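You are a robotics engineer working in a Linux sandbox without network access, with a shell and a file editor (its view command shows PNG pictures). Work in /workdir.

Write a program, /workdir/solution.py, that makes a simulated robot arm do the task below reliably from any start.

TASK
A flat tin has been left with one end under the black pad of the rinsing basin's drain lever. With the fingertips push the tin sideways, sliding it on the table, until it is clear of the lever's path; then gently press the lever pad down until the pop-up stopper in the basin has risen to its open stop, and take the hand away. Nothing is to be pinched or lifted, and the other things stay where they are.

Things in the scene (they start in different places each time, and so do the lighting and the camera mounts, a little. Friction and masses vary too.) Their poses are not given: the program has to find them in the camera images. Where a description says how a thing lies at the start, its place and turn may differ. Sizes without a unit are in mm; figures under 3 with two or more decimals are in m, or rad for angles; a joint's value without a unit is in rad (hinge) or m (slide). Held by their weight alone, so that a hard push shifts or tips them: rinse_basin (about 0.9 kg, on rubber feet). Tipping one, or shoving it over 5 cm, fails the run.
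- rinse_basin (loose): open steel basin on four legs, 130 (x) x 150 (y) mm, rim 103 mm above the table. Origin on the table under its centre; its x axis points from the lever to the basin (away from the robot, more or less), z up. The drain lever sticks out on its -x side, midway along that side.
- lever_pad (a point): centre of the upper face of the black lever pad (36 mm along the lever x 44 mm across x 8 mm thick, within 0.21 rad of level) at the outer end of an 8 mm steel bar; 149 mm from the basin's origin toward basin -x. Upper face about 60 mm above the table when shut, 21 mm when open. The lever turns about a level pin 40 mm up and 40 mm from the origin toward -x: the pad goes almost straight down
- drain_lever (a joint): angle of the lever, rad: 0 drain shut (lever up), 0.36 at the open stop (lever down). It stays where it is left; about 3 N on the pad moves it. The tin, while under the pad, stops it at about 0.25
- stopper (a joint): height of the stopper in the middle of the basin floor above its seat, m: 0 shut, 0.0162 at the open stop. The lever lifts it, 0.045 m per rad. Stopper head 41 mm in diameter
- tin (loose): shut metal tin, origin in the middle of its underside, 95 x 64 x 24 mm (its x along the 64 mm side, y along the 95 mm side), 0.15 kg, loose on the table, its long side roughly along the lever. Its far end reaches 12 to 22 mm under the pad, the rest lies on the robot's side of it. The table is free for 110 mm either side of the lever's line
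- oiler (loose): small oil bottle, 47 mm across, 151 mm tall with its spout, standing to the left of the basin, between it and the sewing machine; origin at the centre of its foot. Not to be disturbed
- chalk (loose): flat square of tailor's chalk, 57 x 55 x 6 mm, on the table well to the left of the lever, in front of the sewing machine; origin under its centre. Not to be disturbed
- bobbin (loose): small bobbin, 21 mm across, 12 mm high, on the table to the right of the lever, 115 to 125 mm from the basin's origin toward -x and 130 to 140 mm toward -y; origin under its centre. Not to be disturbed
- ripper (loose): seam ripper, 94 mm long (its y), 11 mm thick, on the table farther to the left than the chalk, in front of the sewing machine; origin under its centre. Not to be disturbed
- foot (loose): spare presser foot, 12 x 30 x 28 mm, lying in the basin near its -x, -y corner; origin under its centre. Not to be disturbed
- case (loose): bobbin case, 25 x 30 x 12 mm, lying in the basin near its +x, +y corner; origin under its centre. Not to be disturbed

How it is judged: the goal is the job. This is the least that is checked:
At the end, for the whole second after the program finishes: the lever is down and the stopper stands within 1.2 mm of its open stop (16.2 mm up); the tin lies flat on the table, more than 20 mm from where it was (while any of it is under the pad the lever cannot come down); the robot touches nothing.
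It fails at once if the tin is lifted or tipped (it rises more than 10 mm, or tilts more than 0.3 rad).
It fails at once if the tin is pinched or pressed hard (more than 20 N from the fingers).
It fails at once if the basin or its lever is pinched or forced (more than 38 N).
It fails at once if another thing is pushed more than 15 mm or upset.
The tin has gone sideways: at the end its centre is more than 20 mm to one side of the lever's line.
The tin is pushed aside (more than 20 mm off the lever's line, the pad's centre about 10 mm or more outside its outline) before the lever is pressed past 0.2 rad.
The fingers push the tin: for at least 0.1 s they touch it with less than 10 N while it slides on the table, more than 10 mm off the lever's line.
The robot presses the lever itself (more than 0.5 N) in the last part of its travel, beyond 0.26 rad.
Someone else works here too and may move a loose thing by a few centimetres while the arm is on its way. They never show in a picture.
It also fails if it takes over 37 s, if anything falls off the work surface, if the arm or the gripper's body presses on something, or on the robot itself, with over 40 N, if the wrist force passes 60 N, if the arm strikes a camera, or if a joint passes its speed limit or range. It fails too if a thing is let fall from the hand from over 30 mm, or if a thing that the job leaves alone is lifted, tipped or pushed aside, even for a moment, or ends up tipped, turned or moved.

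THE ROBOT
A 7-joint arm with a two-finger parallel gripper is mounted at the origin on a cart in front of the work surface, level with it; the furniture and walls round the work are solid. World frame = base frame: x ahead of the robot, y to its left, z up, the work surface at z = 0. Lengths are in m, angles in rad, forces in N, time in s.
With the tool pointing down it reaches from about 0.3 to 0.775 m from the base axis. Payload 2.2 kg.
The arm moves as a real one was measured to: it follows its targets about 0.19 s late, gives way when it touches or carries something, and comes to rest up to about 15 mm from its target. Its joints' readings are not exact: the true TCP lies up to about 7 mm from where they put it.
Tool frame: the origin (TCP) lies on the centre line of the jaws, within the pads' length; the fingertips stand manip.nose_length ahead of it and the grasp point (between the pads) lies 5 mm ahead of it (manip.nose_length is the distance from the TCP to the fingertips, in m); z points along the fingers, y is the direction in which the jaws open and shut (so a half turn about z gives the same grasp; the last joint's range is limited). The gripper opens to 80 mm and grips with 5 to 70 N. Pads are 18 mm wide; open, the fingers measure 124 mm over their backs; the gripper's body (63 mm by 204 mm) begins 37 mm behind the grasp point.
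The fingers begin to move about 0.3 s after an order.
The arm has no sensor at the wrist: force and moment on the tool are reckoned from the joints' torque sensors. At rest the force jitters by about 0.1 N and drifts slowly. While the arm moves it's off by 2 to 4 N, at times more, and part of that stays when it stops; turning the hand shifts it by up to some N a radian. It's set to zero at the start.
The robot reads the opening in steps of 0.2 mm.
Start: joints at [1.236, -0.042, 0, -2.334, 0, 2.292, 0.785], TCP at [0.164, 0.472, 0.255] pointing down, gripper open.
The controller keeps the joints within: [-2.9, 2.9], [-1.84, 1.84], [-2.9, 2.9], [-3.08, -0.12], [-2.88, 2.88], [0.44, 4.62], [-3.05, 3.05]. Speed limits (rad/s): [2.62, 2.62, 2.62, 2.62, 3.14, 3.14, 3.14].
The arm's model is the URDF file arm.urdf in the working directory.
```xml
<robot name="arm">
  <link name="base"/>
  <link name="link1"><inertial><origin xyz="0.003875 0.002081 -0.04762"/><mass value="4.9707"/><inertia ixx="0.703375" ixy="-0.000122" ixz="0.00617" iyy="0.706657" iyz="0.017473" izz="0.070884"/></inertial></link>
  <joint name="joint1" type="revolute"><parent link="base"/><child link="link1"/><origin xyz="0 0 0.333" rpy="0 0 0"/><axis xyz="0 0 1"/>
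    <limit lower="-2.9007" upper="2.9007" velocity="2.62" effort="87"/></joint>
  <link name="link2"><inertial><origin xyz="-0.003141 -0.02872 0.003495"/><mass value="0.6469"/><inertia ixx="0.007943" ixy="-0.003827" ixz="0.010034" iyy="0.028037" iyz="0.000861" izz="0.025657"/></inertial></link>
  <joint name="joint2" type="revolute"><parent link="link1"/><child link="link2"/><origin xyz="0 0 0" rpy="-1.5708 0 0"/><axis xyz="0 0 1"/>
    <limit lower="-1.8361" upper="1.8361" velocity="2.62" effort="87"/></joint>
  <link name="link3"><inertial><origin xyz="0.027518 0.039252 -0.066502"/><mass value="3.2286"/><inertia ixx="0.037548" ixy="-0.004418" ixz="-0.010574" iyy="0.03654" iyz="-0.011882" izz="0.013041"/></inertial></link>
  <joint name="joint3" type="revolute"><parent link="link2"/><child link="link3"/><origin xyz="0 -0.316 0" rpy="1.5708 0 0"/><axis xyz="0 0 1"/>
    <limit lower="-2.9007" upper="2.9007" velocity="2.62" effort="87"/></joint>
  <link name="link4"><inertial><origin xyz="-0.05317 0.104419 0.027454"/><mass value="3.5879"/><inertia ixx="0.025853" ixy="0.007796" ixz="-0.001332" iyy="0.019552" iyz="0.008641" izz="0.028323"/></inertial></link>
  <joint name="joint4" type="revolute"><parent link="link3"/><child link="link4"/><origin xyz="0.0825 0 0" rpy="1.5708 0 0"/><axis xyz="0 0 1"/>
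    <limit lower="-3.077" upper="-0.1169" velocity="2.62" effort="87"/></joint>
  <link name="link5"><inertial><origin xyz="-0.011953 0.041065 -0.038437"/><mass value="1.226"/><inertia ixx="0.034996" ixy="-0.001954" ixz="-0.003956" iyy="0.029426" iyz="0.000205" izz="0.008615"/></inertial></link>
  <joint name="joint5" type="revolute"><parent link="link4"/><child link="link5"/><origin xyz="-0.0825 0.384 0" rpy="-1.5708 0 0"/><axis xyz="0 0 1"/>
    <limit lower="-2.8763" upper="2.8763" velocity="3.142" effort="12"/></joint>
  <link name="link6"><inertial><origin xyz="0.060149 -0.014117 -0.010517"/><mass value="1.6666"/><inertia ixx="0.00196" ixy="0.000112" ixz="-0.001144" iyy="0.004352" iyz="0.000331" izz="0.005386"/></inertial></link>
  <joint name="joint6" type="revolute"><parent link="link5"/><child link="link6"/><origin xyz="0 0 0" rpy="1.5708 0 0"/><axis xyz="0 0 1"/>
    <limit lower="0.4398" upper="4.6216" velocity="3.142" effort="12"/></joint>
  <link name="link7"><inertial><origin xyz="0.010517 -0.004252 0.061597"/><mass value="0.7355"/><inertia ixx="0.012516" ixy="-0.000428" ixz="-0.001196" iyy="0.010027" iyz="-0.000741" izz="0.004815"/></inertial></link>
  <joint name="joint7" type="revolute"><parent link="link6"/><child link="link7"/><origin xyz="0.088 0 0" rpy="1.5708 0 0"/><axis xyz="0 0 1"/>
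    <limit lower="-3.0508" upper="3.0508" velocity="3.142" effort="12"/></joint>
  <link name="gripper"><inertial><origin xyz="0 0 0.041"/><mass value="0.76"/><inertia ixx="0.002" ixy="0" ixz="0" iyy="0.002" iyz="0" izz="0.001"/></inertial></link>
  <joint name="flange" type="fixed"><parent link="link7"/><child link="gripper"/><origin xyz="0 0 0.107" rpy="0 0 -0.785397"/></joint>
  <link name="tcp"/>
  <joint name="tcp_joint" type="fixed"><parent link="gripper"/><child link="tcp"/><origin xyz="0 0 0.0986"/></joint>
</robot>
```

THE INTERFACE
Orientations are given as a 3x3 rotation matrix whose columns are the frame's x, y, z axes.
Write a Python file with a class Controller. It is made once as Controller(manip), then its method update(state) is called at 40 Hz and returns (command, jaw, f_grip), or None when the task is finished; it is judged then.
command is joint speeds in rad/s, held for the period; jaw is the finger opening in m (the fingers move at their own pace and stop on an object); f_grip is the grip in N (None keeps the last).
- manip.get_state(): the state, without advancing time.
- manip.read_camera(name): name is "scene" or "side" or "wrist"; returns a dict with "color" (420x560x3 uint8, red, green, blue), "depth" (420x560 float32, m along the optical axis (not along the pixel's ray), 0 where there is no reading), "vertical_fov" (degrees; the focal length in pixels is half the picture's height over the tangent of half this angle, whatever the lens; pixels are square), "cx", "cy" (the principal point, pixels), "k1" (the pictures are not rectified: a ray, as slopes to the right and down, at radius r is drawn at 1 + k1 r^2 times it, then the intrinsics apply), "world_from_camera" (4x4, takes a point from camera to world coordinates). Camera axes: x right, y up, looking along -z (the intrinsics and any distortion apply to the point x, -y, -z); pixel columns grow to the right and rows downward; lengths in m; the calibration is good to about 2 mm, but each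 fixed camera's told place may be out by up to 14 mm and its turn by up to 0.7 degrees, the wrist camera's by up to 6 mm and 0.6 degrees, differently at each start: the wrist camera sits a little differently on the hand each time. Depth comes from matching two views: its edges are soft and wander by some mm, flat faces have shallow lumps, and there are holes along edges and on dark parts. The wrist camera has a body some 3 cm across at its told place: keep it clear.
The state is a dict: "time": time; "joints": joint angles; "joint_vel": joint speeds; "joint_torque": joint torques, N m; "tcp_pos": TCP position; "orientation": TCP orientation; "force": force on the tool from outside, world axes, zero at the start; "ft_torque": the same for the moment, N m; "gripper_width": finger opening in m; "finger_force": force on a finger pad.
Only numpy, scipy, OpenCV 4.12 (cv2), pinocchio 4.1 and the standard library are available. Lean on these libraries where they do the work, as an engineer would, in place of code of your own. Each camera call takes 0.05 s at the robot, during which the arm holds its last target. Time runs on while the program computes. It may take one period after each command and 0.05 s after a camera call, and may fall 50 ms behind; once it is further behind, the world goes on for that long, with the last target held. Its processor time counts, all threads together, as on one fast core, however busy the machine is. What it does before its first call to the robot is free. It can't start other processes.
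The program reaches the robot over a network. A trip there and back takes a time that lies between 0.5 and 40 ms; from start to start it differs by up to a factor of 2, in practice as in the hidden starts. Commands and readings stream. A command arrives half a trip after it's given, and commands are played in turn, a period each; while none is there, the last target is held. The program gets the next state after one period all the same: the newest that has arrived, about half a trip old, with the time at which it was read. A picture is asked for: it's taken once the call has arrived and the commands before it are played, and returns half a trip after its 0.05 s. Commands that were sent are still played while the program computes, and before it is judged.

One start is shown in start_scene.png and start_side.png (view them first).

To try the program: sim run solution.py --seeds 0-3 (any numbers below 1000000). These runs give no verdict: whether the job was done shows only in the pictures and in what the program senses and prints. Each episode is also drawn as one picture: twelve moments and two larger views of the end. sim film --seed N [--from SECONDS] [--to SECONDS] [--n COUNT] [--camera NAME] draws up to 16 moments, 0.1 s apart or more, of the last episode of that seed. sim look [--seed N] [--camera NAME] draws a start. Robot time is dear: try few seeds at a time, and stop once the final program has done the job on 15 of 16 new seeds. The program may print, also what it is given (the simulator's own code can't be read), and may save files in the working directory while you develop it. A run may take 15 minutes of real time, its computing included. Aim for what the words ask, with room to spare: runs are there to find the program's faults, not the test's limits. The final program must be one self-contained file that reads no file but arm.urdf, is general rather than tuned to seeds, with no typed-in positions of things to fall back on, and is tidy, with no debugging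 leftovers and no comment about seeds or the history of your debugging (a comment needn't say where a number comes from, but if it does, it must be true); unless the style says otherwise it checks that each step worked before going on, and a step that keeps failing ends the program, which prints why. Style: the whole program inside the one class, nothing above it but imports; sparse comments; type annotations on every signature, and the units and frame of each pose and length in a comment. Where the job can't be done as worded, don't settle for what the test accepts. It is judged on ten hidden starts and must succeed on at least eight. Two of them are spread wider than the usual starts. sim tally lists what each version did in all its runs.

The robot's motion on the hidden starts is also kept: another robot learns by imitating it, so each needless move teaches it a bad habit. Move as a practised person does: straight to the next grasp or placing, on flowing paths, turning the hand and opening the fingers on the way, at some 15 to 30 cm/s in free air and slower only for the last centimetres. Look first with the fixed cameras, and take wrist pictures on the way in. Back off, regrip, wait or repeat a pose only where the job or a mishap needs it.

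View /workdir/start_scene.png

View /workdir/start_side.png

```bash
cd /workdir; ls -la; sim --help; sim run --help; sim look --help; sim film --help; nproc; python3 -V
```

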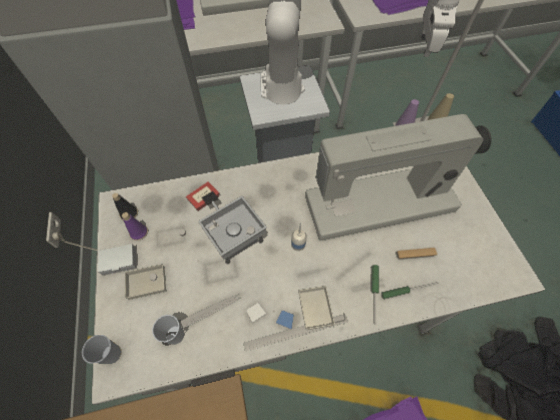

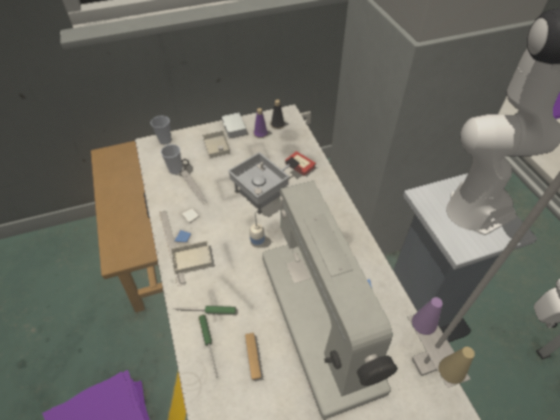

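```text
total 624
drwxr-xr-x  3 agent agent   4096 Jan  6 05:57 .
drwxr-xr-x 23 root  root    4096 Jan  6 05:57 ..
-rw-r--r--  1 agent agent   3568 Jan  1  1970 arm.urdf
drwxr-xr-x  2 agent agent   4096 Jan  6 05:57 pics
-rw-r--r--  1 agent agent 371939 Jan  1  1970 start_scene.png
-rw-r--r--  1 agent agent 246696 Jan  1  1970 start_side.png
usage: sim [-h] {run,look,film,tally} ...

positional arguments:
  {run,look,film,tally}

options:
  -h, --help            show this help message and exit
usage: sim run [-h] [--seeds SEEDS] [--film] program

positional arguments:
  program

options:
  -h, --help     show this help message and exit
  --seeds SEEDS
  --film
usage: sim look [-h] [--seed SEED] [--camera CAMERA]

options:
  -h, --help       show this help message and exit
  --seed SEED
  --camera CAMERA
usage: sim film [-h] [--seed SEED] [--from START] [--to STOP] [--n N]
                [--camera CAMERA]

options:
  -h, --help       show this help message and exit
  --seed SEED
  --from START
  --to STOP
  --n N
  --camera CAMERA
4
Python 3.13.15
```

```bash
cd /workdir; mkdir -p data; cat > probe0.py <<'E'
import numpy as np, pickle, time, os
class Controller:
    def __init__(self, manip):
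        self.m=manip
    def update(self, s):
        d={n:self.m.read_camera(n) for n in ("scene","side","wrist")}
        d['state']=s; d['nose']=self.m.nose_length
        k=len([f for f in os.listdir('data') if f.startswith('s')])
        tag=int(time.time()*1000)%100000000
        pickle.dump(d,open(f'data/s{tag}.pkl','wb'))
        print(tag, self.m.nose_length, s, [a for a in dir(self.m) if a[0]!='_'])
        for n in ("scene","side","wrist"):
            print(n,{k:v for k,v in d[n].items() if k not in('color','depth')})
        return None
E
sim run probe0.py --seeds 0-5; ls data pics; python3 -c "import matplotlib; print(matplotlib.__version__)"; pip list 2>/dev/null
```

```text
seed 0: ran (1.45 s)
  peaks (forces smoothed over 0.04 s; joint_speed as a share of its limit): {'wrist_N': 0.03, 'joint_speed': 0.0}
  printed:
    15074887 0.0136 {'time': 0.0, 'joints': array([ 1.23589788e+00, -4.12297976e-02,  1.03535821e-04, -2.33525891e+00,
           -4.71952469e-07,  2.29245956e+00,  7.85403621e-01]), 'joint_vel': array([-0.0019251 , -0.00034574, -0.00155424,  0.00037526,  0.00118464,
            0.00281942,  0.00018481]), 'joint_torque': array([-6.64155277e-02, -2.69422710e+01, -1.70423223e-02,  2.09526835e+01,
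            4.62025932e-01,  2.34069946e+00,  1.46722776e-01]), 'tcp_pos': array([0.16414191, 0.47181839, 0.2541062 ]), 'orientation': array([[ 3.28581112e-01,  9.44475617e-01, -5.11351243e-04],
           [ 9.44474451e-01, -3.28581510e-01, -1.48392561e-03],
           [-1.56955212e-03,  4.63174187e-06, -9.99998768e-01]]), 'force': array([0., 0., 0.]), 'ft_torque': array([-0.0041072 , -0.00265669, -0.00617787]), 'finger_force': 0.0, 'gripper_width': 0.080416} ['IKError', 'get_state', 'nose_length', 'read_camera']
    scene {'vertical_fov': 62.94528838508231, 'cx': 279.6997178182931, 'cy': 213.02195345926904, 'k1': 0.008972784071933235, 'world_from_camera': array([[ 0.23179899, -0.81356711,  0.53327085,  1.14319544],
           [ 0.97274163,  0.19755318, -0.12143503, -0.29894601],
           [-0.0065538 ,  0.54688327,  0.83718322,  0.98623781],
           [ 0.        ,  0.        ,  0.        ,  1.        ]])}
    side {'vertical_fov': 52.806396714662135, 'cx': 280.83306419802165, 'cy': 212.95949405423713, 'k1': -0.011080493296418411, 'world_from_camera': array([[-9.46218578e-01, -2.44256662e-01,  2.12153449e-01,
             8.57093220e-01],
           [ 3.23526802e-01, -7.12545947e-01,  6.22582269e-01,
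             6.53843128e-01],
           [-9.00786761e-04,  6.57736236e-01,  7.53247789e-01,
             1.06170128e+00],
           [ 0.00000000e+00,  0.00000000e+00,  0.00000000e+00,
             1.00000000e+00]])}
    wrist {'vertical_fov': 57.877407120187286, 'cx': 277.26704862664445, 'cy': 208.72943836902044, 'k1': -0.024820435044162537, 'world_from_camera': array([[ 9.44089080e-01,  3.08708129e-01,  1.15737200e-01,
             2.01435628e-01],
           [-3.29690473e-01,  8.84019852e-01,  3.31380587e-01,
             5.39374346e-01],
           [-1.41009654e-05, -3.51010246e-01,  9.36371618e-01,
             3.32905883e-01],
           [ 0.00000000e+00,  0.00000000e+00,  0.00000000e+00,
             1.00000000e+00]])}
seed 1: ran (1.45 s)
  peaks (forces smoothed over 0.04 s; joint_speed as a share of its limit): {'wrist_N': 0.03, 'joint_speed': 0.0}
  printed:
    15074721 0.0136 {'time': 0.0, 'joints': array([ 1.23590022e+00, -4.12276499e-02,  1.00267619e-04, -2.33526124e+00,
            1.90054109e-07,  2.29246576e+00,  7.85398989e-01]), 'joint_vel': array([-0.00164305,  0.00037057,  0.00212568,  0.00204387,  0.00142675,
            0.00135535,  0.0007374 ]), 'joint_torque': array([-5.73037379e-02, -2.68744706e+01,  1.55517873e-02,  2.10333923e+01,
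            5.22421641e-01,  2.36673955e+00,  1.45661205e-01]), 'tcp_pos': array([0.16414233, 0.47181843, 0.25410466]), 'orientation': array([[ 3.28578021e-01,  9.44476692e-01, -5.11384836e-04],
           [ 9.44475529e-01, -3.28578419e-01, -1.48209463e-03],
           [-1.56783386e-03,  3.99325786e-06, -9.99998771e-01]]), 'force': array([0., 0., 0.]), 'ft_torque': array([ 0.00609639, -0.01394825,  0.00412673]), 'finger_force': 0.0, 'gripper_width': 0.080416} ['IKError', 'get_state', 'nose_length', 'read_camera']
    scene {'vertical_fov': 62.94528838508231, 'cx': 279.6997178182931, 'cy': 213.02195345926904, 'k1': 0.008972784071933235, 'world_from_camera': array([[ 0.22801616, -0.83275866,  0.50450138,  1.16282747],
           [ 0.97363848,  0.19179051, -0.12346863, -0.27822439],
           [ 0.00606099,  0.5193548 ,  0.85453722,  0.98124527],
           [ 0.        ,  0.        ,  0.        ,  1.        ]])}
    side {'vertical_fov': 52.806396714662135, 'cx': 280.83306419802165, 'cy': 212.95949405423713, 'k1': -0.011080493296418411, 'world_from_camera': array([[-0.94047262, -0.25883412,  0.22026382,  0.87489871],
           [ 0.33985418, -0.71005712,  0.6166993 ,  0.65800313],
           [-0.00322293,  0.65484638,  0.75575514,  1.08586525],
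           [ 0.        ,  0.        ,  0.        ,  1.        ]])}
    wrist {'vertical_fov': 57.877407120187286, 'cx': 277.26704862664445, 'cy': 208.72943836902044, 'k1': -0.024820435044162537, 'world_from_camera': array([[ 9.44089080e-01,  3.08708129e-01,  1.15737200e-01,
             2.01437507e-01],
           [-3.29690473e-01,  8.84019852e-01,  3.31380587e-01,
             5.39373960e-01],
           [-1.41009654e-05, -3.51010246e-01,  9.36371618e-01,
             3.32910037e-01],
           [ 0.00000000e+00,  0.00000000e+00,  0.00000000e+00,
             1.00000000e+00]])}
seed 2: ran (1.45 s)
  peaks (forces smoothed over 0.04 s; joint_speed as a share of its limit): {'wrist_N': 0.03, 'joint_speed': 0.0}
  printed:
    15074805 0.0136 {'time': 0.0, 'joints': array([ 1.23590338e+00, -4.12275697e-02,  1.01774856e-04, -2.33525913e+00,
           -2.35960468e-06,  2.29246764e+00,  7.85400551e-01]), 'joint_vel': array([ 0.00120606,  0.00114014,  0.00119906, -0.00103089,  0.00118865,
            0.00037118,  0.00014118]), 'joint_torque': array([ -0.06763867, -26.93670367,  -0.08578123,  20.95194401,
             0.48060057,   2.34530098,   0.07338596]), 'tcp_pos': array([0.16414077, 0.47182026, 0.2541057 ]), 'orientation': array([[ 3.28573506e-01,  9.44478265e-01, -5.08225455e-04],
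           [ 9.44477107e-01, -3.28573899e-01, -1.47904960e-03],
           [-1.56391982e-03,  5.96920541e-06, -9.99998777e-01]]), 'force': array([0., 0., 0.]), 'ft_torque': array([ 0.00153535,  0.00801004, -0.00436257]), 'finger_force': 0.0, 'gripper_width': 0.080416} ['IKError', 'get_state', 'nose_length', 'read_camera']
    scene {'vertical_fov': 62.94528838508231, 'cx': 279.6997178182931, 'cy': 213.02195345926904, 'k1': 0.008972784071933235, 'world_from_camera': array([[ 0.20206863, -0.83535539,  0.51122368,  1.13596691],
           [ 0.97926612,  0.16468388, -0.11797066, -0.29280014],
           [ 0.01435713,  0.5244622 ,  0.85131268,  0.98689823],
           [ 0.        ,  0.        ,  0.        ,  1.        ]])}
    side {'vertical_fov': 52.806396714662135, 'cx': 280.83306419802165, 'cy': 212.95949405423713, 'k1': -0.011080493296418411, 'world_from_camera': array([[-0.94050132, -0.27224355,  0.20332415,  0.88219099],
           [ 0.33929163, -0.72003704,  0.60533285,  0.65787886],
           [-0.01839705,  0.63830253,  0.76956574,  1.08236727],
           [ 0.        ,  0.        ,  0.        ,  1.        ]])}
    wrist {'vertical_fov': 57.877407120187286, 'cx': 277.26704862664445, 'cy': 208.72943836902044, 'k1': -0.024820435044162537, 'world_from_camera': array([[ 9.44089080e-01,  3.08708129e-01,  1.15737200e-01,
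             2.01438877e-01],
           [-3.29690473e-01,  8.84019852e-01,  3.31380587e-01,
             5.39369641e-01],
           [-1.41009654e-05, -3.51010246e-01,  9.36371618e-01,
             3.32915457e-01],
           [ 0.00000000e+00,  0.00000000e+00,  0.00000000e+00,
             1.00000000e+00]])}
seed 3: ran (1.45 s)
  peaks (forces smoothed over 0.04 s; joint_speed as a share of its limit): {'wrist_N': 0.03, 'joint_speed': 0.0}
  printed:
    15074866 0.0136 {'time': 0.0, 'joints': array([ 1.23590111e+00, -4.12279914e-02,  9.94341938e-05, -2.33525939e+00,
            3.34414040e-06,  2.29246452e+00,  7.85401290e-01]), 'joint_vel': array([ 0.00019925,  0.00152081, -0.00033747, -0.00058181,  0.00025418,
           -0.00128231, -0.00011036]), 'joint_torque': array([ 1.19637560e-03, -2.69077506e+01, -5.03834005e-02,  2.08900251e+01,
            4.78837881e-01,  2.38465401e+00,  1.59811432e-01]), 'tcp_pos': array([0.16414219, 0.47181901, 0.25410552]), 'orientation': array([[ 3.28582117e-01,  9.44475266e-01, -5.13339877e-04],
           [ 9.44474106e-01, -3.28582518e-01, -1.48040390e-03],
           [-1.56687938e-03,  1.59802463e-06, -9.99998772e-01]]), 'force': array([0., 0., 0.]), 'ft_torque': array([-0.00405741, -0.00564053, -0.00862536]), 'finger_force': 0.0, 'gripper_width': 0.080416} ['IKError', 'get_state', 'nose_length', 'read_camera']
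    scene {'vertical_fov': 62.94528838508231, 'cx': 279.6997178182931, 'cy': 213.02195345926904, 'k1': 0.008972784071933235, 'world_from_camera': array([[ 0.21454363, -0.82795653,  0.5181303 ,  1.14812296],
           [ 0.97667807,  0.17728537, -0.12111911, -0.27931727],
           [ 0.00842444,  0.53203184,  0.84668244,  0.99174136],
           [ 0.        ,  0.        ,  0.        ,  1.        ]])}
    side {'vertical_fov': 52.806396714662135, 'cx': 280.83306419802165, 'cy': 212.95949405423713, 'k1': -0.011080493296418411, 'world_from_camera': array([[-0.95521557, -0.21975419,  0.19816991,  0.85652859],
           [ 0.29568421, -0.73503944,  0.61015398,  0.6589943 ],
           [ 0.0115788 ,  0.64142429,  0.76709896,  1.08046092],
           [ 0.        ,  0.        ,  0.        ,  1.        ]])}
    wrist {'vertical_fov': 57.877407120187286, 'cx': 277.26704862664445, 'cy': 208.72943836902044, 'k1': -0.024820435044162537, 'world_from_camera': array([[ 9.44089080e-01,  3.08708129e-01,  1.15737200e-01,
             2.01436303e-01],
           [-3.29690473e-01,  8.84019852e-01,  3.31380587e-01,
             5.39372222e-01],
           [-1.41009654e-05, -3.51010246e-01,  9.36371618e-01,
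             3.32908612e-01],
           [ 0.00000000e+00,  0.00000000e+00,  0.00000000e+00,
             1.00000000e+00]])}
seed 4: ran (1.45 s)
  peaks (forces smoothed over 0.04 s; joint_speed as a share of its limit): {'wrist_N': 0.03, 'joint_speed': 0.0}
  printed:
    15079888 0.0136 {'time': 0.0, 'joints': array([ 1.23590078e+00, -4.12275513e-02,  1.01113095e-04, -2.33525751e+00,
            6.78904688e-07,  2.29246436e+00,  7.85396204e-01]), 'joint_vel': array([-0.00055397, -0.00040345, -0.00084233,  0.00083016,  0.00099394,
           -0.00049509, -0.00011536]), 'joint_torque': array([ -0.04330733, -26.99157483,  -0.07515986,  20.9643778 ,
             0.44799465,   2.43455878,   0.05696133]), 'tcp_pos': array([0.16414202, 0.47181979, 0.2541061 ]), 'orientation': array([[ 3.28574378e-01,  9.44477960e-01, -5.10962532e-04],
           [ 9.44476801e-01, -3.28574775e-01, -1.47987653e-03],
           [-1.56560017e-03,  3.65725391e-06, -9.99998774e-01]]), 'force': array([0., 0., 0.]), 'ft_torque': array([ 0.01602089, -0.01150687,  0.0172046 ]), 'finger_force': 0.0, 'gripper_width': 0.080416} ['IKError', 'get_state', 'nose_length', 'read_camera']
    scene {'vertical_fov': 62.94528838508231, 'cx': 279.6997178182931, 'cy': 213.02195345926904, 'k1': 0.008972784071933235, 'world_from_camera': array([[ 1.83066823e-01, -8.40336606e-01,  5.10216549e-01,
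             1.15375628e+00],
           [ 9.83099925e-01,  1.55934696e-01, -9.59109352e-02,
            -2.70932445e-01],
           [ 1.03700735e-03,  5.19151961e-01,  8.54681324e-01,
             1.01005809e+00],
           [ 0.00000000e+00,  0.00000000e+00,  0.00000000e+00,
             1.00000000e+00]])}
    side {'vertical_fov': 52.806396714662135, 'cx': 280.83306419802165, 'cy': 212.95949405423713, 'k1': -0.011080493296418411, 'world_from_camera': array([[-0.96100845, -0.19317117,  0.1978577 ,  0.86354619],
           [ 0.2754656 , -0.73118302,  0.62409142,  0.65651911],
           [ 0.02411372,  0.65426011,  0.75588507,  1.08665061],
           [ 0.        ,  0.        ,  0.        ,  1.        ]])}
    wrist {'vertical_fov': 57.877407120187286, 'cx': 277.26704862664445, 'cy': 208.72943836902044, 'k1': -0.024820435044162537, 'world_from_camera': array([[ 9.44089080e-01,  3.08708129e-01,  1.15737200e-01,
             2.01438012e-01],
           [-3.29690473e-01,  8.84019852e-01,  3.31380587e-01,
             5.39375614e-01],
           [-1.41009654e-05, -3.51010246e-01,  9.36371618e-01,
             3.32910056e-01],
           [ 0.00000000e+00,  0.00000000e+00,  0.00000000e+00,
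             1.00000000e+00]])}
seed 5: ran (1.45 s)
  peaks (forces smoothed over 0.04 s; joint_speed as a share of its limit): {'wrist_N': 0.03, 'joint_speed': 0.0}
  printed:
    15079885 0.0136 {'time': 0.0, 'joints': array([ 1.23590128e+00, -4.12300362e-02,  1.00503737e-04, -2.33526297e+00,
            1.12408754e-06,  2.29246142e+00,  7.85395494e-01]), 'joint_vel': array([-0.00094235, -0.00125667,  0.0006297 ,  0.00034519,  0.00110438,
           -0.00254139, -0.00123365]), 'joint_torque': array([-1.50279679e-02, -2.70080424e+01, -1.30197430e-02,  2.08588170e+01,
            4.35759914e-01,  2.32846287e+00,  1.74391082e-01]), 'tcp_pos': array([0.16414118, 0.47181735, 0.25410473]), 'orientation': array([[ 3.28574080e-01,  9.44478063e-01, -5.13244550e-04],
           [ 9.44476895e-01, -3.28574481e-01, -1.48534282e-03],
           [-1.57151277e-03,  3.29753021e-06, -9.99998765e-01]]), 'force': array([0., 0., 0.]), 'ft_torque': array([-0.00135395,  0.00362409,  0.00580946]), 'finger_force': 0.0, 'gripper_width': 0.080416} ['IKError', 'get_state', 'nose_length', 'read_camera']
    scene {'vertical_fov': 62.94528838508231, 'cx': 279.6997178182931, 'cy': 213.02195345926904, 'k1': 0.008972784071933235, 'world_from_camera': array([[ 0.22318841, -0.82689582,  0.51616881,  1.15391577],
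           [ 0.97469211,  0.19623198, -0.1070901 , -0.26622919],
           [-0.01273647,  0.52700694,  0.84976554,  0.98417647],
           [ 0.        ,  0.        ,  0.        ,  1.        ]])}
    side {'vertical_fov': 52.806396714662135, 'cx': 280.83306419802165, 'cy': 212.95949405423713, 'k1': -0.011080493296418411, 'world_from_camera': array([[-0.9297379 , -0.29090774,  0.22574349,  0.88145326],
           [ 0.36797958, -0.71179877,  0.59827547,  0.64702492],
           [-0.01335902,  0.63930837,  0.7688344 ,  1.07618454],
           [ 0.        ,  0.        ,  0.        ,  1.        ]])}
    wrist {'vertical_fov': 57.877407120187286, 'cx': 277.26704862664445, 'cy': 208.72943836902044, 'k1': -0.024820435044162537, 'world_from_camera': array([[ 9.44089080e-01,  3.08708129e-01,  1.15737200e-01,
             2.01437558e-01],
           [-3.29690473e-01,  8.84019852e-01,  3.31380587e-01,
             5.39369595e-01],
           [-1.41009654e-05, -3.51010246e-01,  9.36371618e-01,
             3.32912794e-01],
           [ 0.00000000e+00,  0.00000000e+00,  0.00000000e+00,
             1.00000000e+00]])}
6 run
data:
s15074721.pkl
s15074805.pkl
s15074866.pkl
s15074887.pkl
s15079885.pkl
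s15079888.pkl

pics:
Traceback (most recent call last):
  File "<string>", line 1, in <module>
    import matplotlib; print(matplotlib.__version__)
    ^^^^^^^^^^^^^^^^^
ModuleNotFoundError: No module named 'matplotlib'
```

```bash
cd /workdir; cd data; mv s15074887.pkl s0.pkl; mv s15074721.pkl s1.pkl; mv s15074805.pkl s2.pkl; mv s15074866.pkl s3.pkl; mv s15079888.pkl s4.pkl; mv s15079885.pkl s5.pkl; cd ..
cat > util.py <<'E'
import numpy as np, cv2, pickle
def cloud(c):
    h,w=c['depth'].shape
    f=h/2/np.tan(np.radians(c['vertical_fov'])/2)
    u,v=np.meshgrid(np.arange(w),np.arange(h))
    x=(u-c['cx'])/f; y=(v-c['cy'])/f
    a,b=x.copy(),y.copy()
    for _ in range(4):
        s=1+c['k1']*(a*a+b*b); a,b=x/s,y/s
    d=c['depth']
    P=np.stack([a*d,-b*d,-d],-1)
    T=c['world_from_camera']
    return P@T[:3,:3].T+T[:3,3]
def proj(c,P):
    T=c['world_from_camera']; h=420
    f=h/2/np.tan(np.radians(c['vertical_fov'])/2)
    p=(np.asarray(P)-T[:3,3])@T[:3,:3]
    a=p[...,0]/-p[...,2]; b=p[...,1]/p[...,2]
    s=1+c['k1']*(a*a+b*b)
    return np.stack([a*s*f+c['cx'],b*s*f+c['cy']],-1)
def hmap(c,lo=-0.01,hi=0.13):
    z=cloud(c)[...,2]
    im=cv2.applyColorMap((np.clip((z-lo)/(hi-lo),0,1)*255).astype(np.uint8),cv2.COLORMAP_TURBO)
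    im[c['depth']==0]=0
    return im
E
cat > v.py <<'E'
from util import *
rows=[]
for s in range(6):
    d=pickle.load(open(f'data/s{s}.pkl','rb'))
    r=[]
    for n in('scene','side'):
        c=d[n]; u,v=proj(c,[0.52,-0.3,0.03]).astype(int)
        for im in (c['color'][...,::-1],hmap(c)):
            r.append(cv2.resize(im[v-55:v+55,u-65:u+65],None,fx=3.5,fy=3.5,interpolation=cv2.INTER_CUBIC))
    rows.append(np.hstack(r))
cv2.imwrite('pics/a.png',np.vstack(rows[:3]));cv2.imwrite('pics/b.png',np.vstack(rows[3:]))
d=pickle.load(open(f'data/s0.pkl','rb'))
cv2.imwrite('pics/c.png',np.vstack([np.hstack([d[n]['color'][...,::-1] for n in('scene','side','wrist')]),np.hstack([hmap(d[n],-0.05,0.5) for n in('scene','side','wrist')])]))
E
python3 v.py
```

View /workdir/pics/a.png

View /workdir/pics/b.png

View /workdir/pics/c.png

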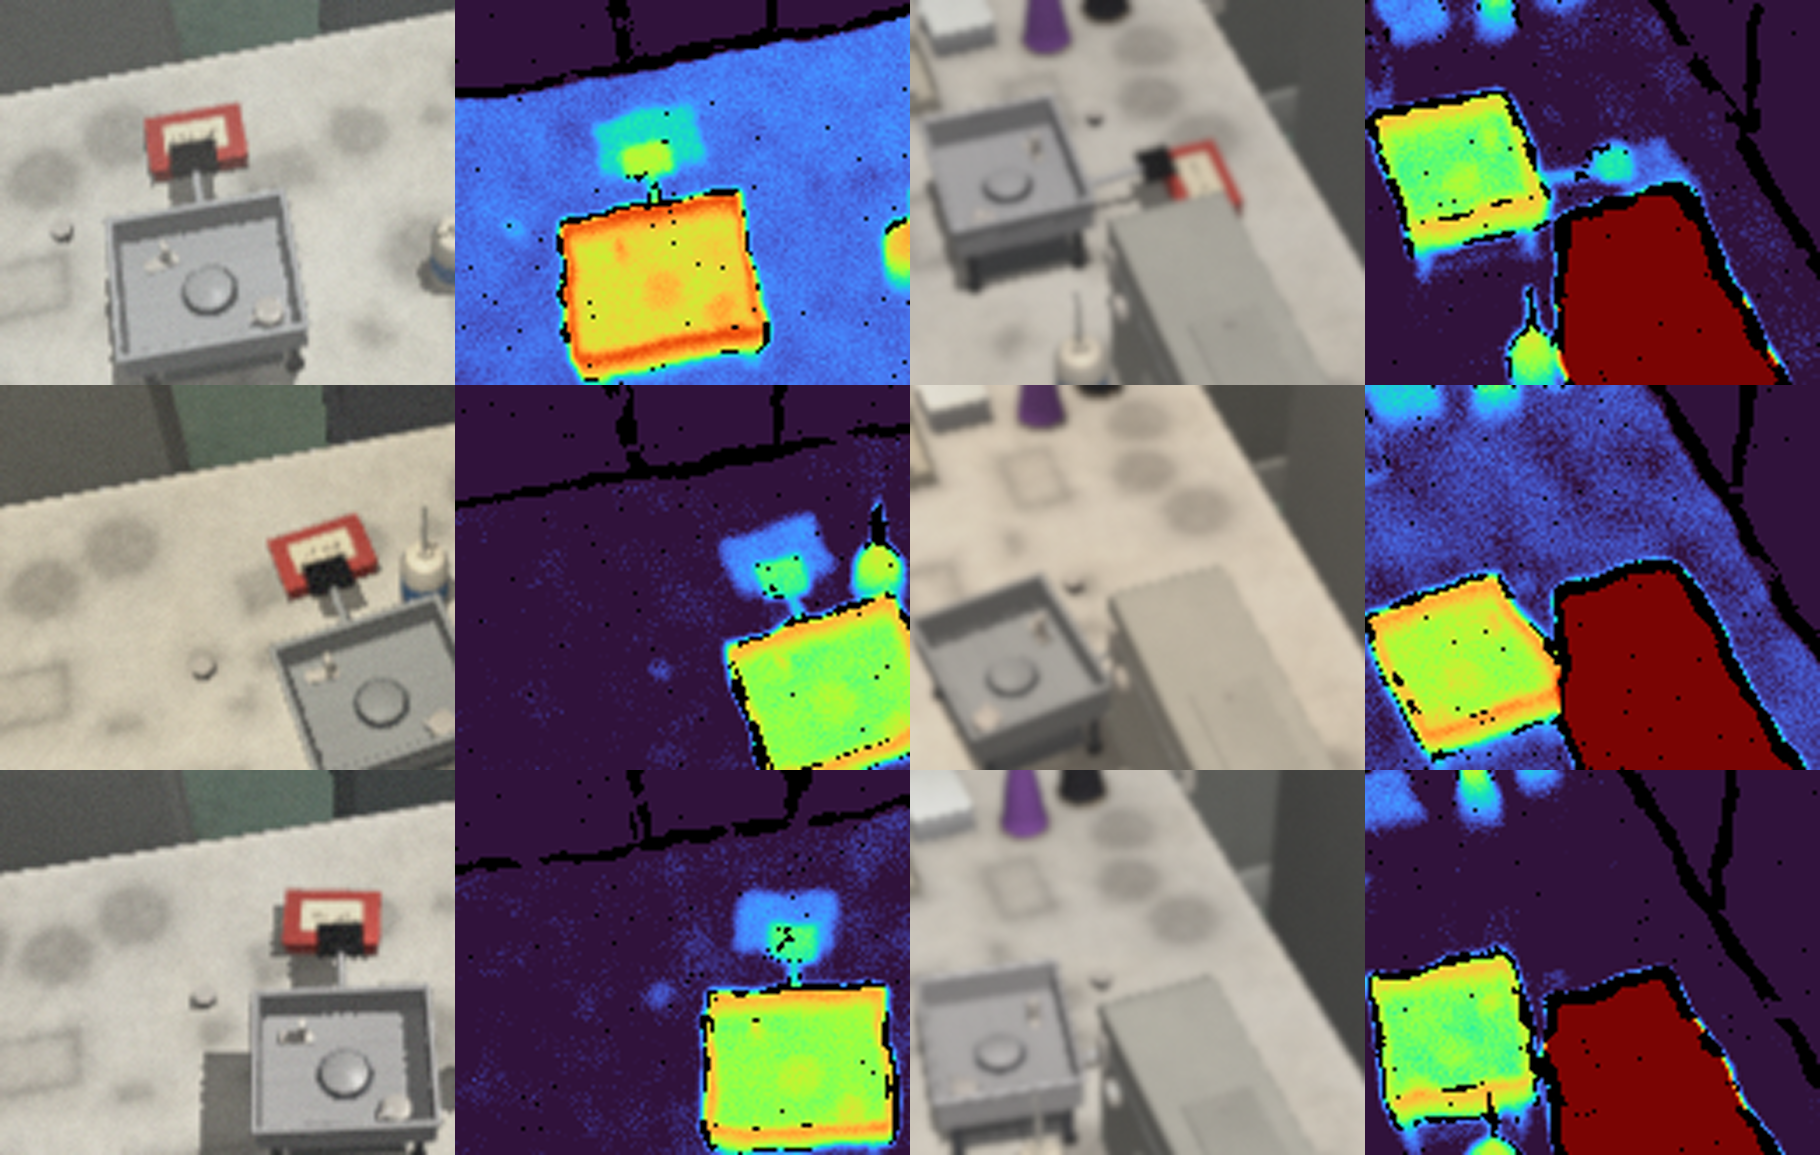

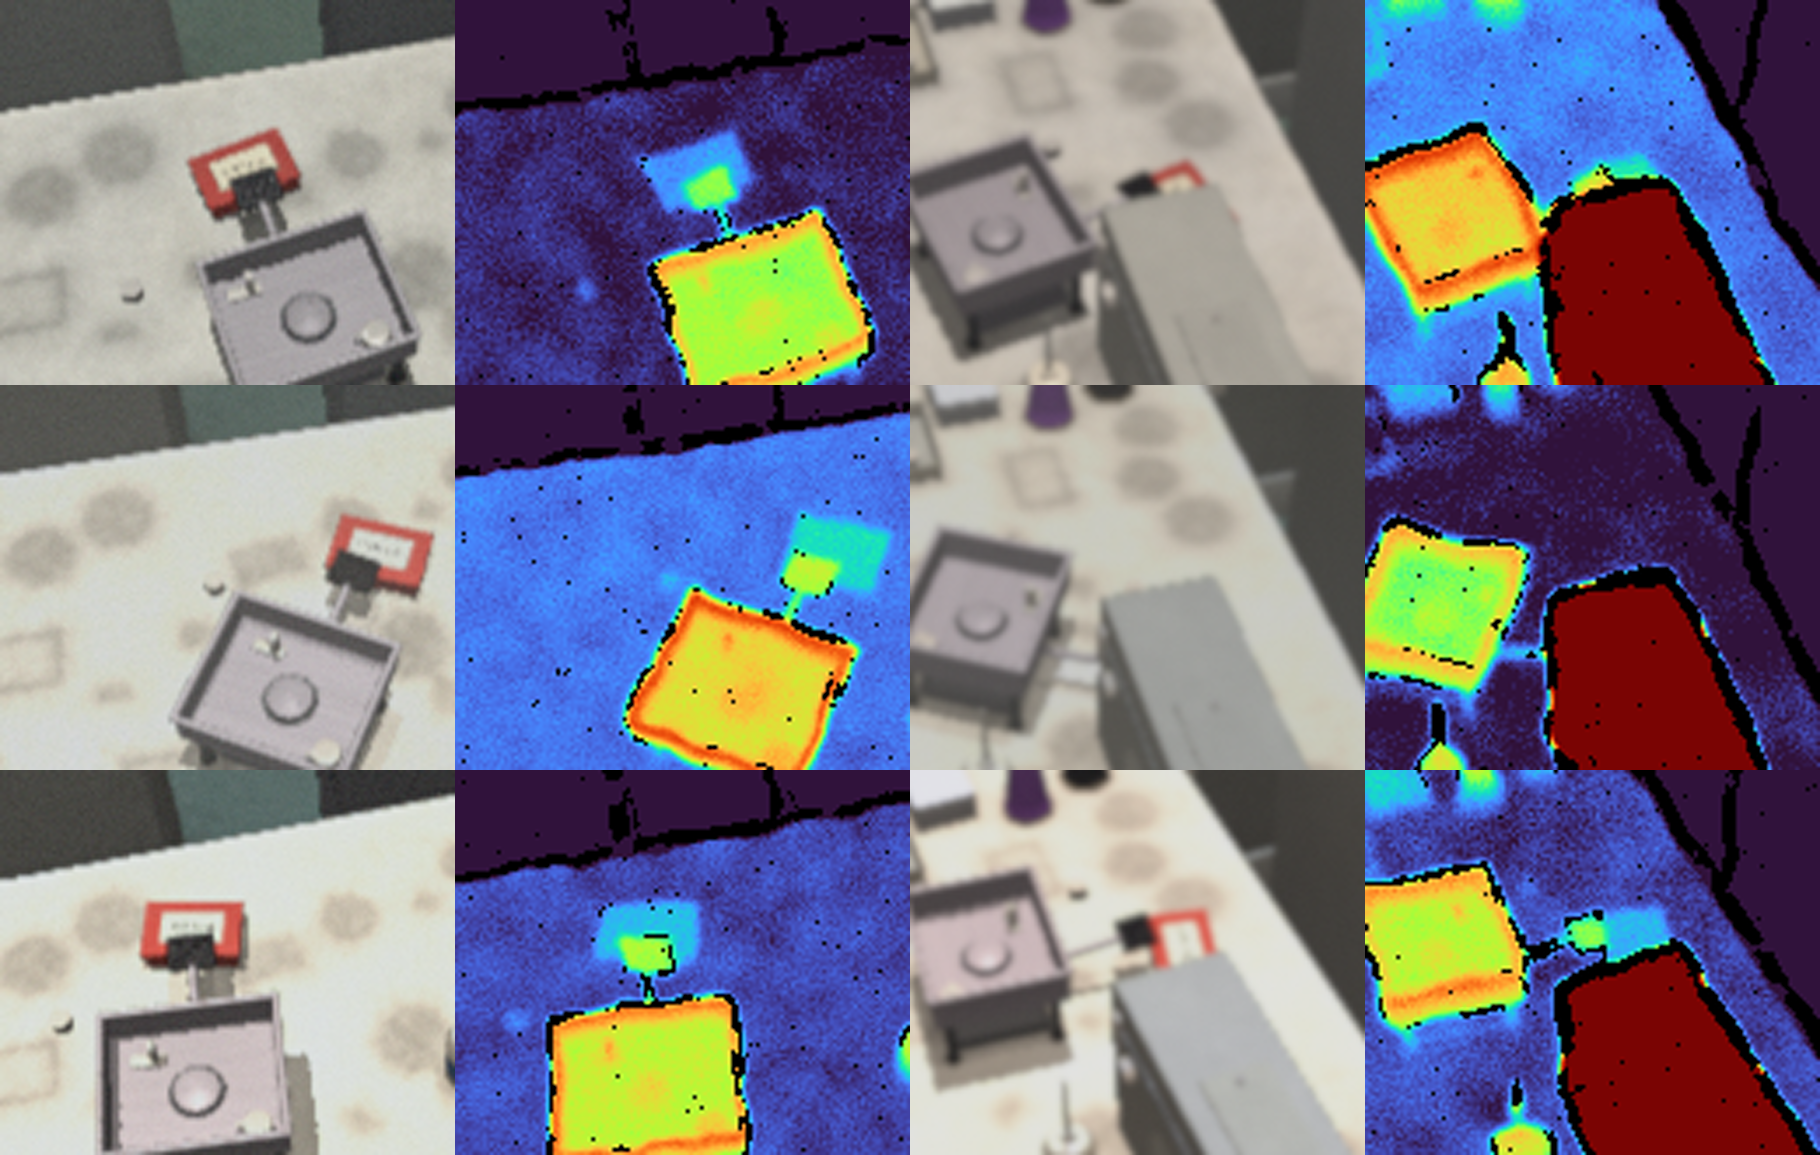

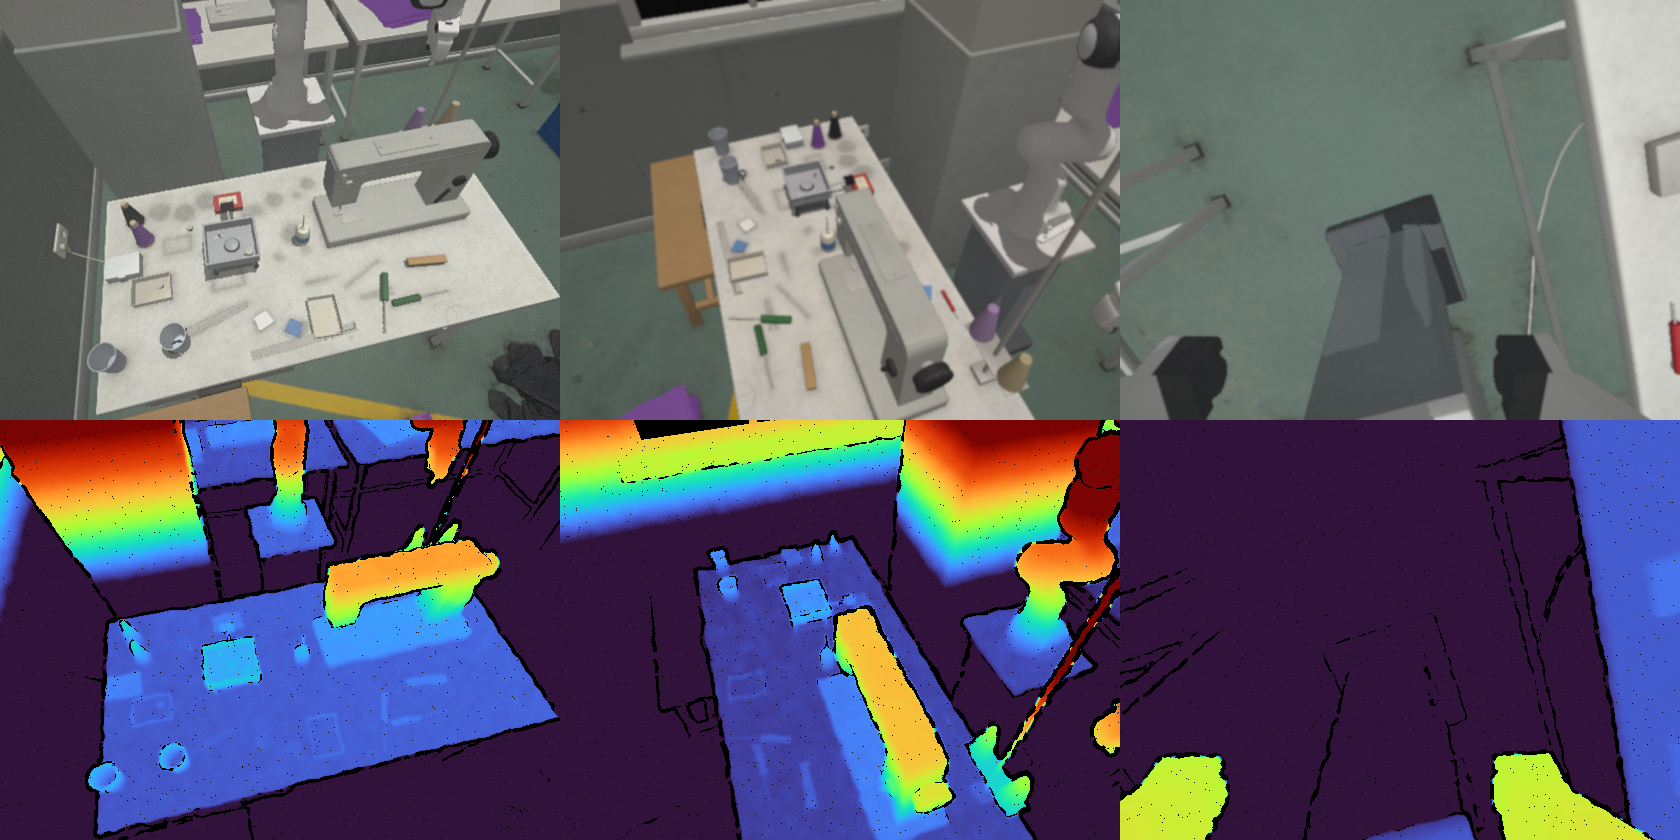

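```bash
cd /workdir; cat > v.py <<'E'
from util import *
def ortho(c,z,x0,x1,y0,y1,res):
    X,Y=np.meshgrid(np.arange(x1,x0,-res),np.arange(y1,y0,-res),indexing='ij')
    uv=proj(c,np.stack([X,Y,X*0+z],-1)).astype(np.float32)
    return cv2.remap(c['color'][...,::-1].copy(),uv[...,0],uv[...,1],cv2.INTER_CUBIC)
ims=[]
for s in range(6):
    d=pickle.load(open(f'data/s{s}.pkl','rb'))
    im=ortho(d['scene'],0.024,0.3,0.8,-0.5,0.1,0.001)
    for k in range(0,600,100): cv2.line(im,(k,0),(k,500),(255,255,0),1);cv2.line(im,(0,k),(600,k),(255,255,0),1)
    ims.append(im)
cv2.imwrite('pics/a.png',np.vstack([np.hstack(ims[:3]),np.hstack(ims[3:])]))
ims=[]
for s in (0,4):
  d=pickle.load(open(f'data/s{s}.pkl','rb'))
  H=np.full((450,450),-1.)
  for n in('scene','side'):
    P=cloud(d[n])[d[n]['depth']>0]
    i=((1.1-P[:,0])/0.004).astype(int); j=((0.9-P[:,1])/0.004).astype(int)
    ok=(i>=0)&(i<450)&(j>=0)&(j<450)
    np.maximum.at(H,(i[ok],j[ok]),P[ok,2])
  im=cv2.applyColorMap((np.clip((H+0.05)/0.65,0,1)*255).astype(np.uint8),cv2.COLORMAP_TURBO); im[H<-0.05]=0
  im=cv2.resize(im,None,fx=2,fy=2,interpolation=0)
  for k in range(0,900,50):
    cv2.line(im,(k,0),(k,900),(90,90,90),1);cv2.line(im,(0,k),(900,k),(90,90,90),1)
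    cv2.putText(im,f'{0.9-k*.002:.1f}',(k,12),0,.4,(255,255,255));cv2.putText(im,f'{1.1-k*.002:.1f}',(0,k),0,.4,(255,255,255))
  ims.append(im)
cv2.imwrite('pics/b.png',np.hstack(ims))
E
python3 v.py
```

View /workdir/pics/a.png

View /workdir/pics/b.png

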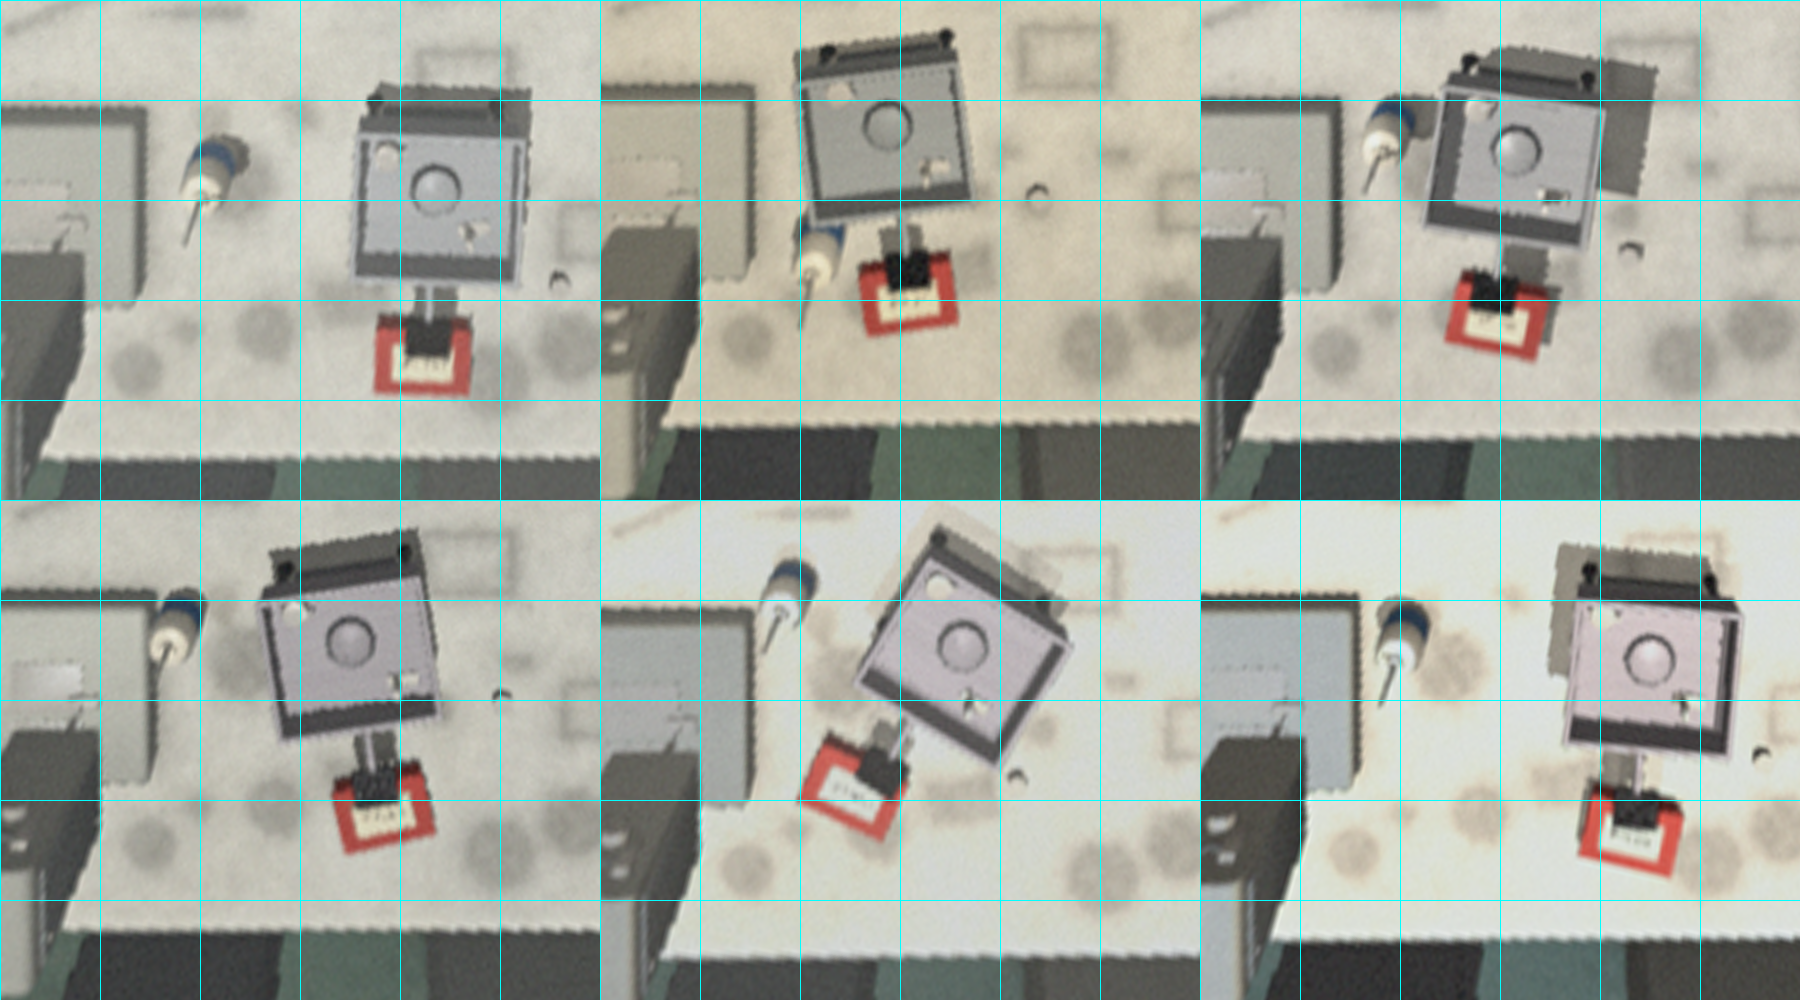

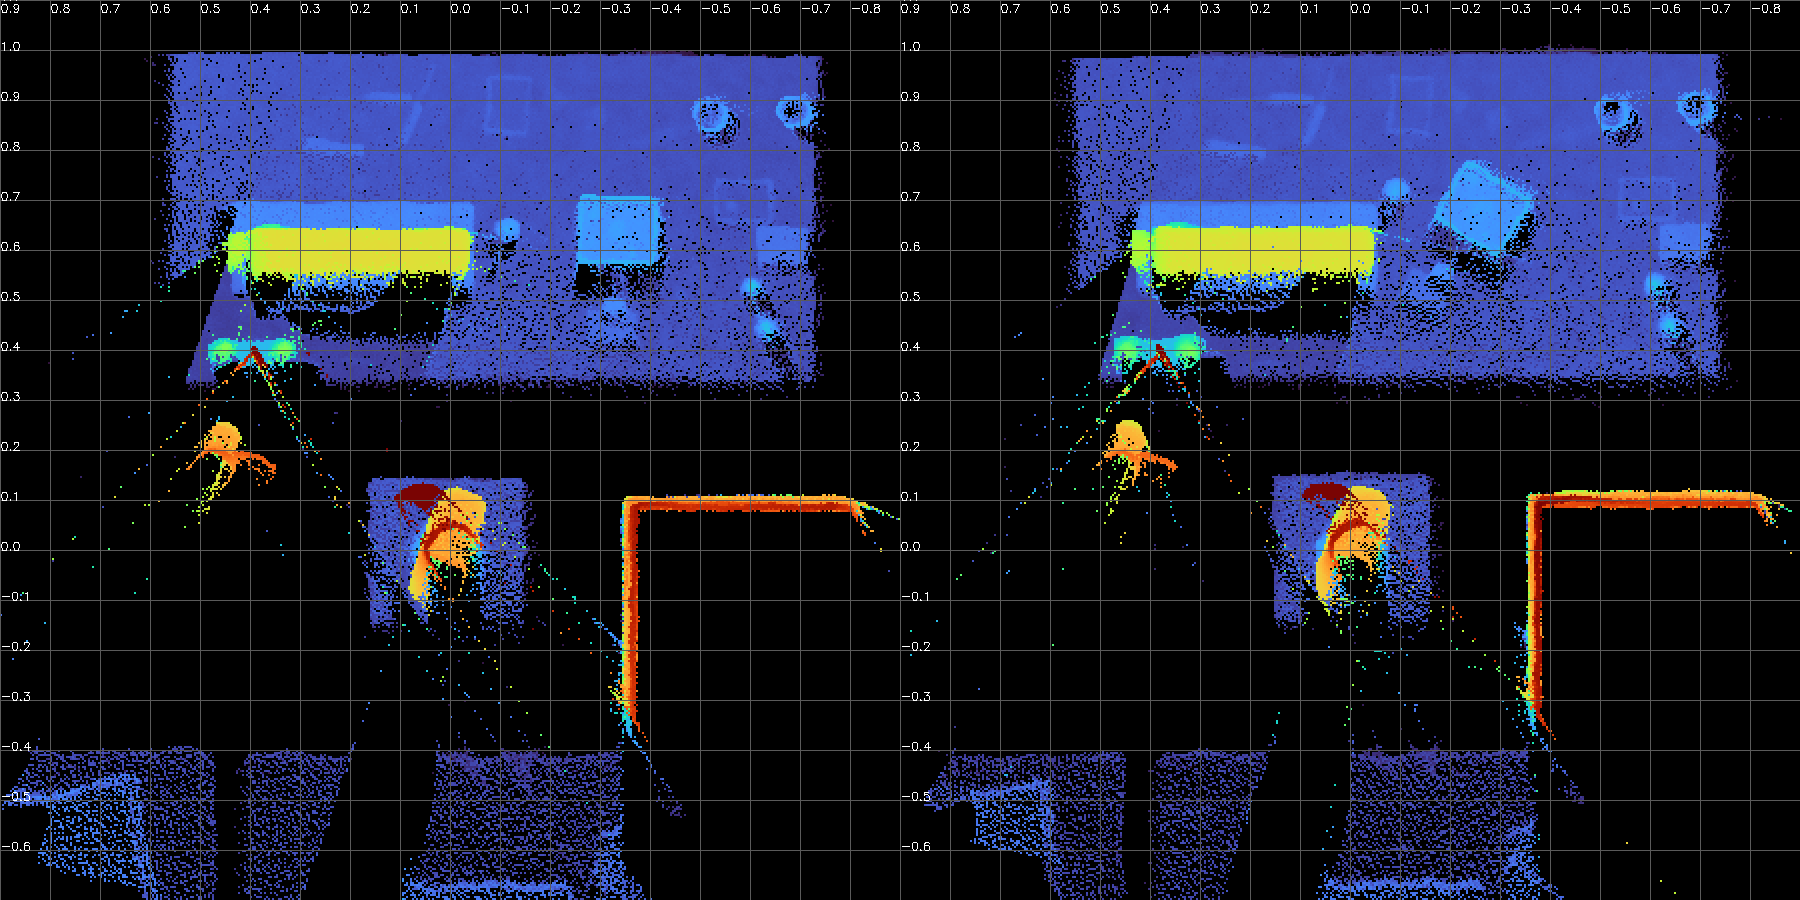

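```bash
cd /workdir; time sim look --seed 6 --camera scene; ls -la pics; sim tally
```

```text
picture: /workdir/pics/look_1.png
total 4680
drwxr-xr-x 2 agent agent    4096 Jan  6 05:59 .
drwxr-xr-x 4 agent agent    4096 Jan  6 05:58 ..
-rw-r--r-- 1 agent agent 2106836 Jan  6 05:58 a.png
-rw-r--r-- 1 agent agent  836239 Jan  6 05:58 b.png
-rw-r--r-- 1 agent agent 1458496 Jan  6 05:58 c.png
-rw-r--r-- 1 agent agent  372037 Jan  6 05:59 look_1.png
version 1, probe0.py: 6 runs, on seeds 0-5; peak wrist force 0 N, highest fall 0 mm, largest shift of a thing to be left alone 0 mm
The program as it stands hasn't run.

real	0m2.446s
user	0m0.032s
sys	0m0.004s
```

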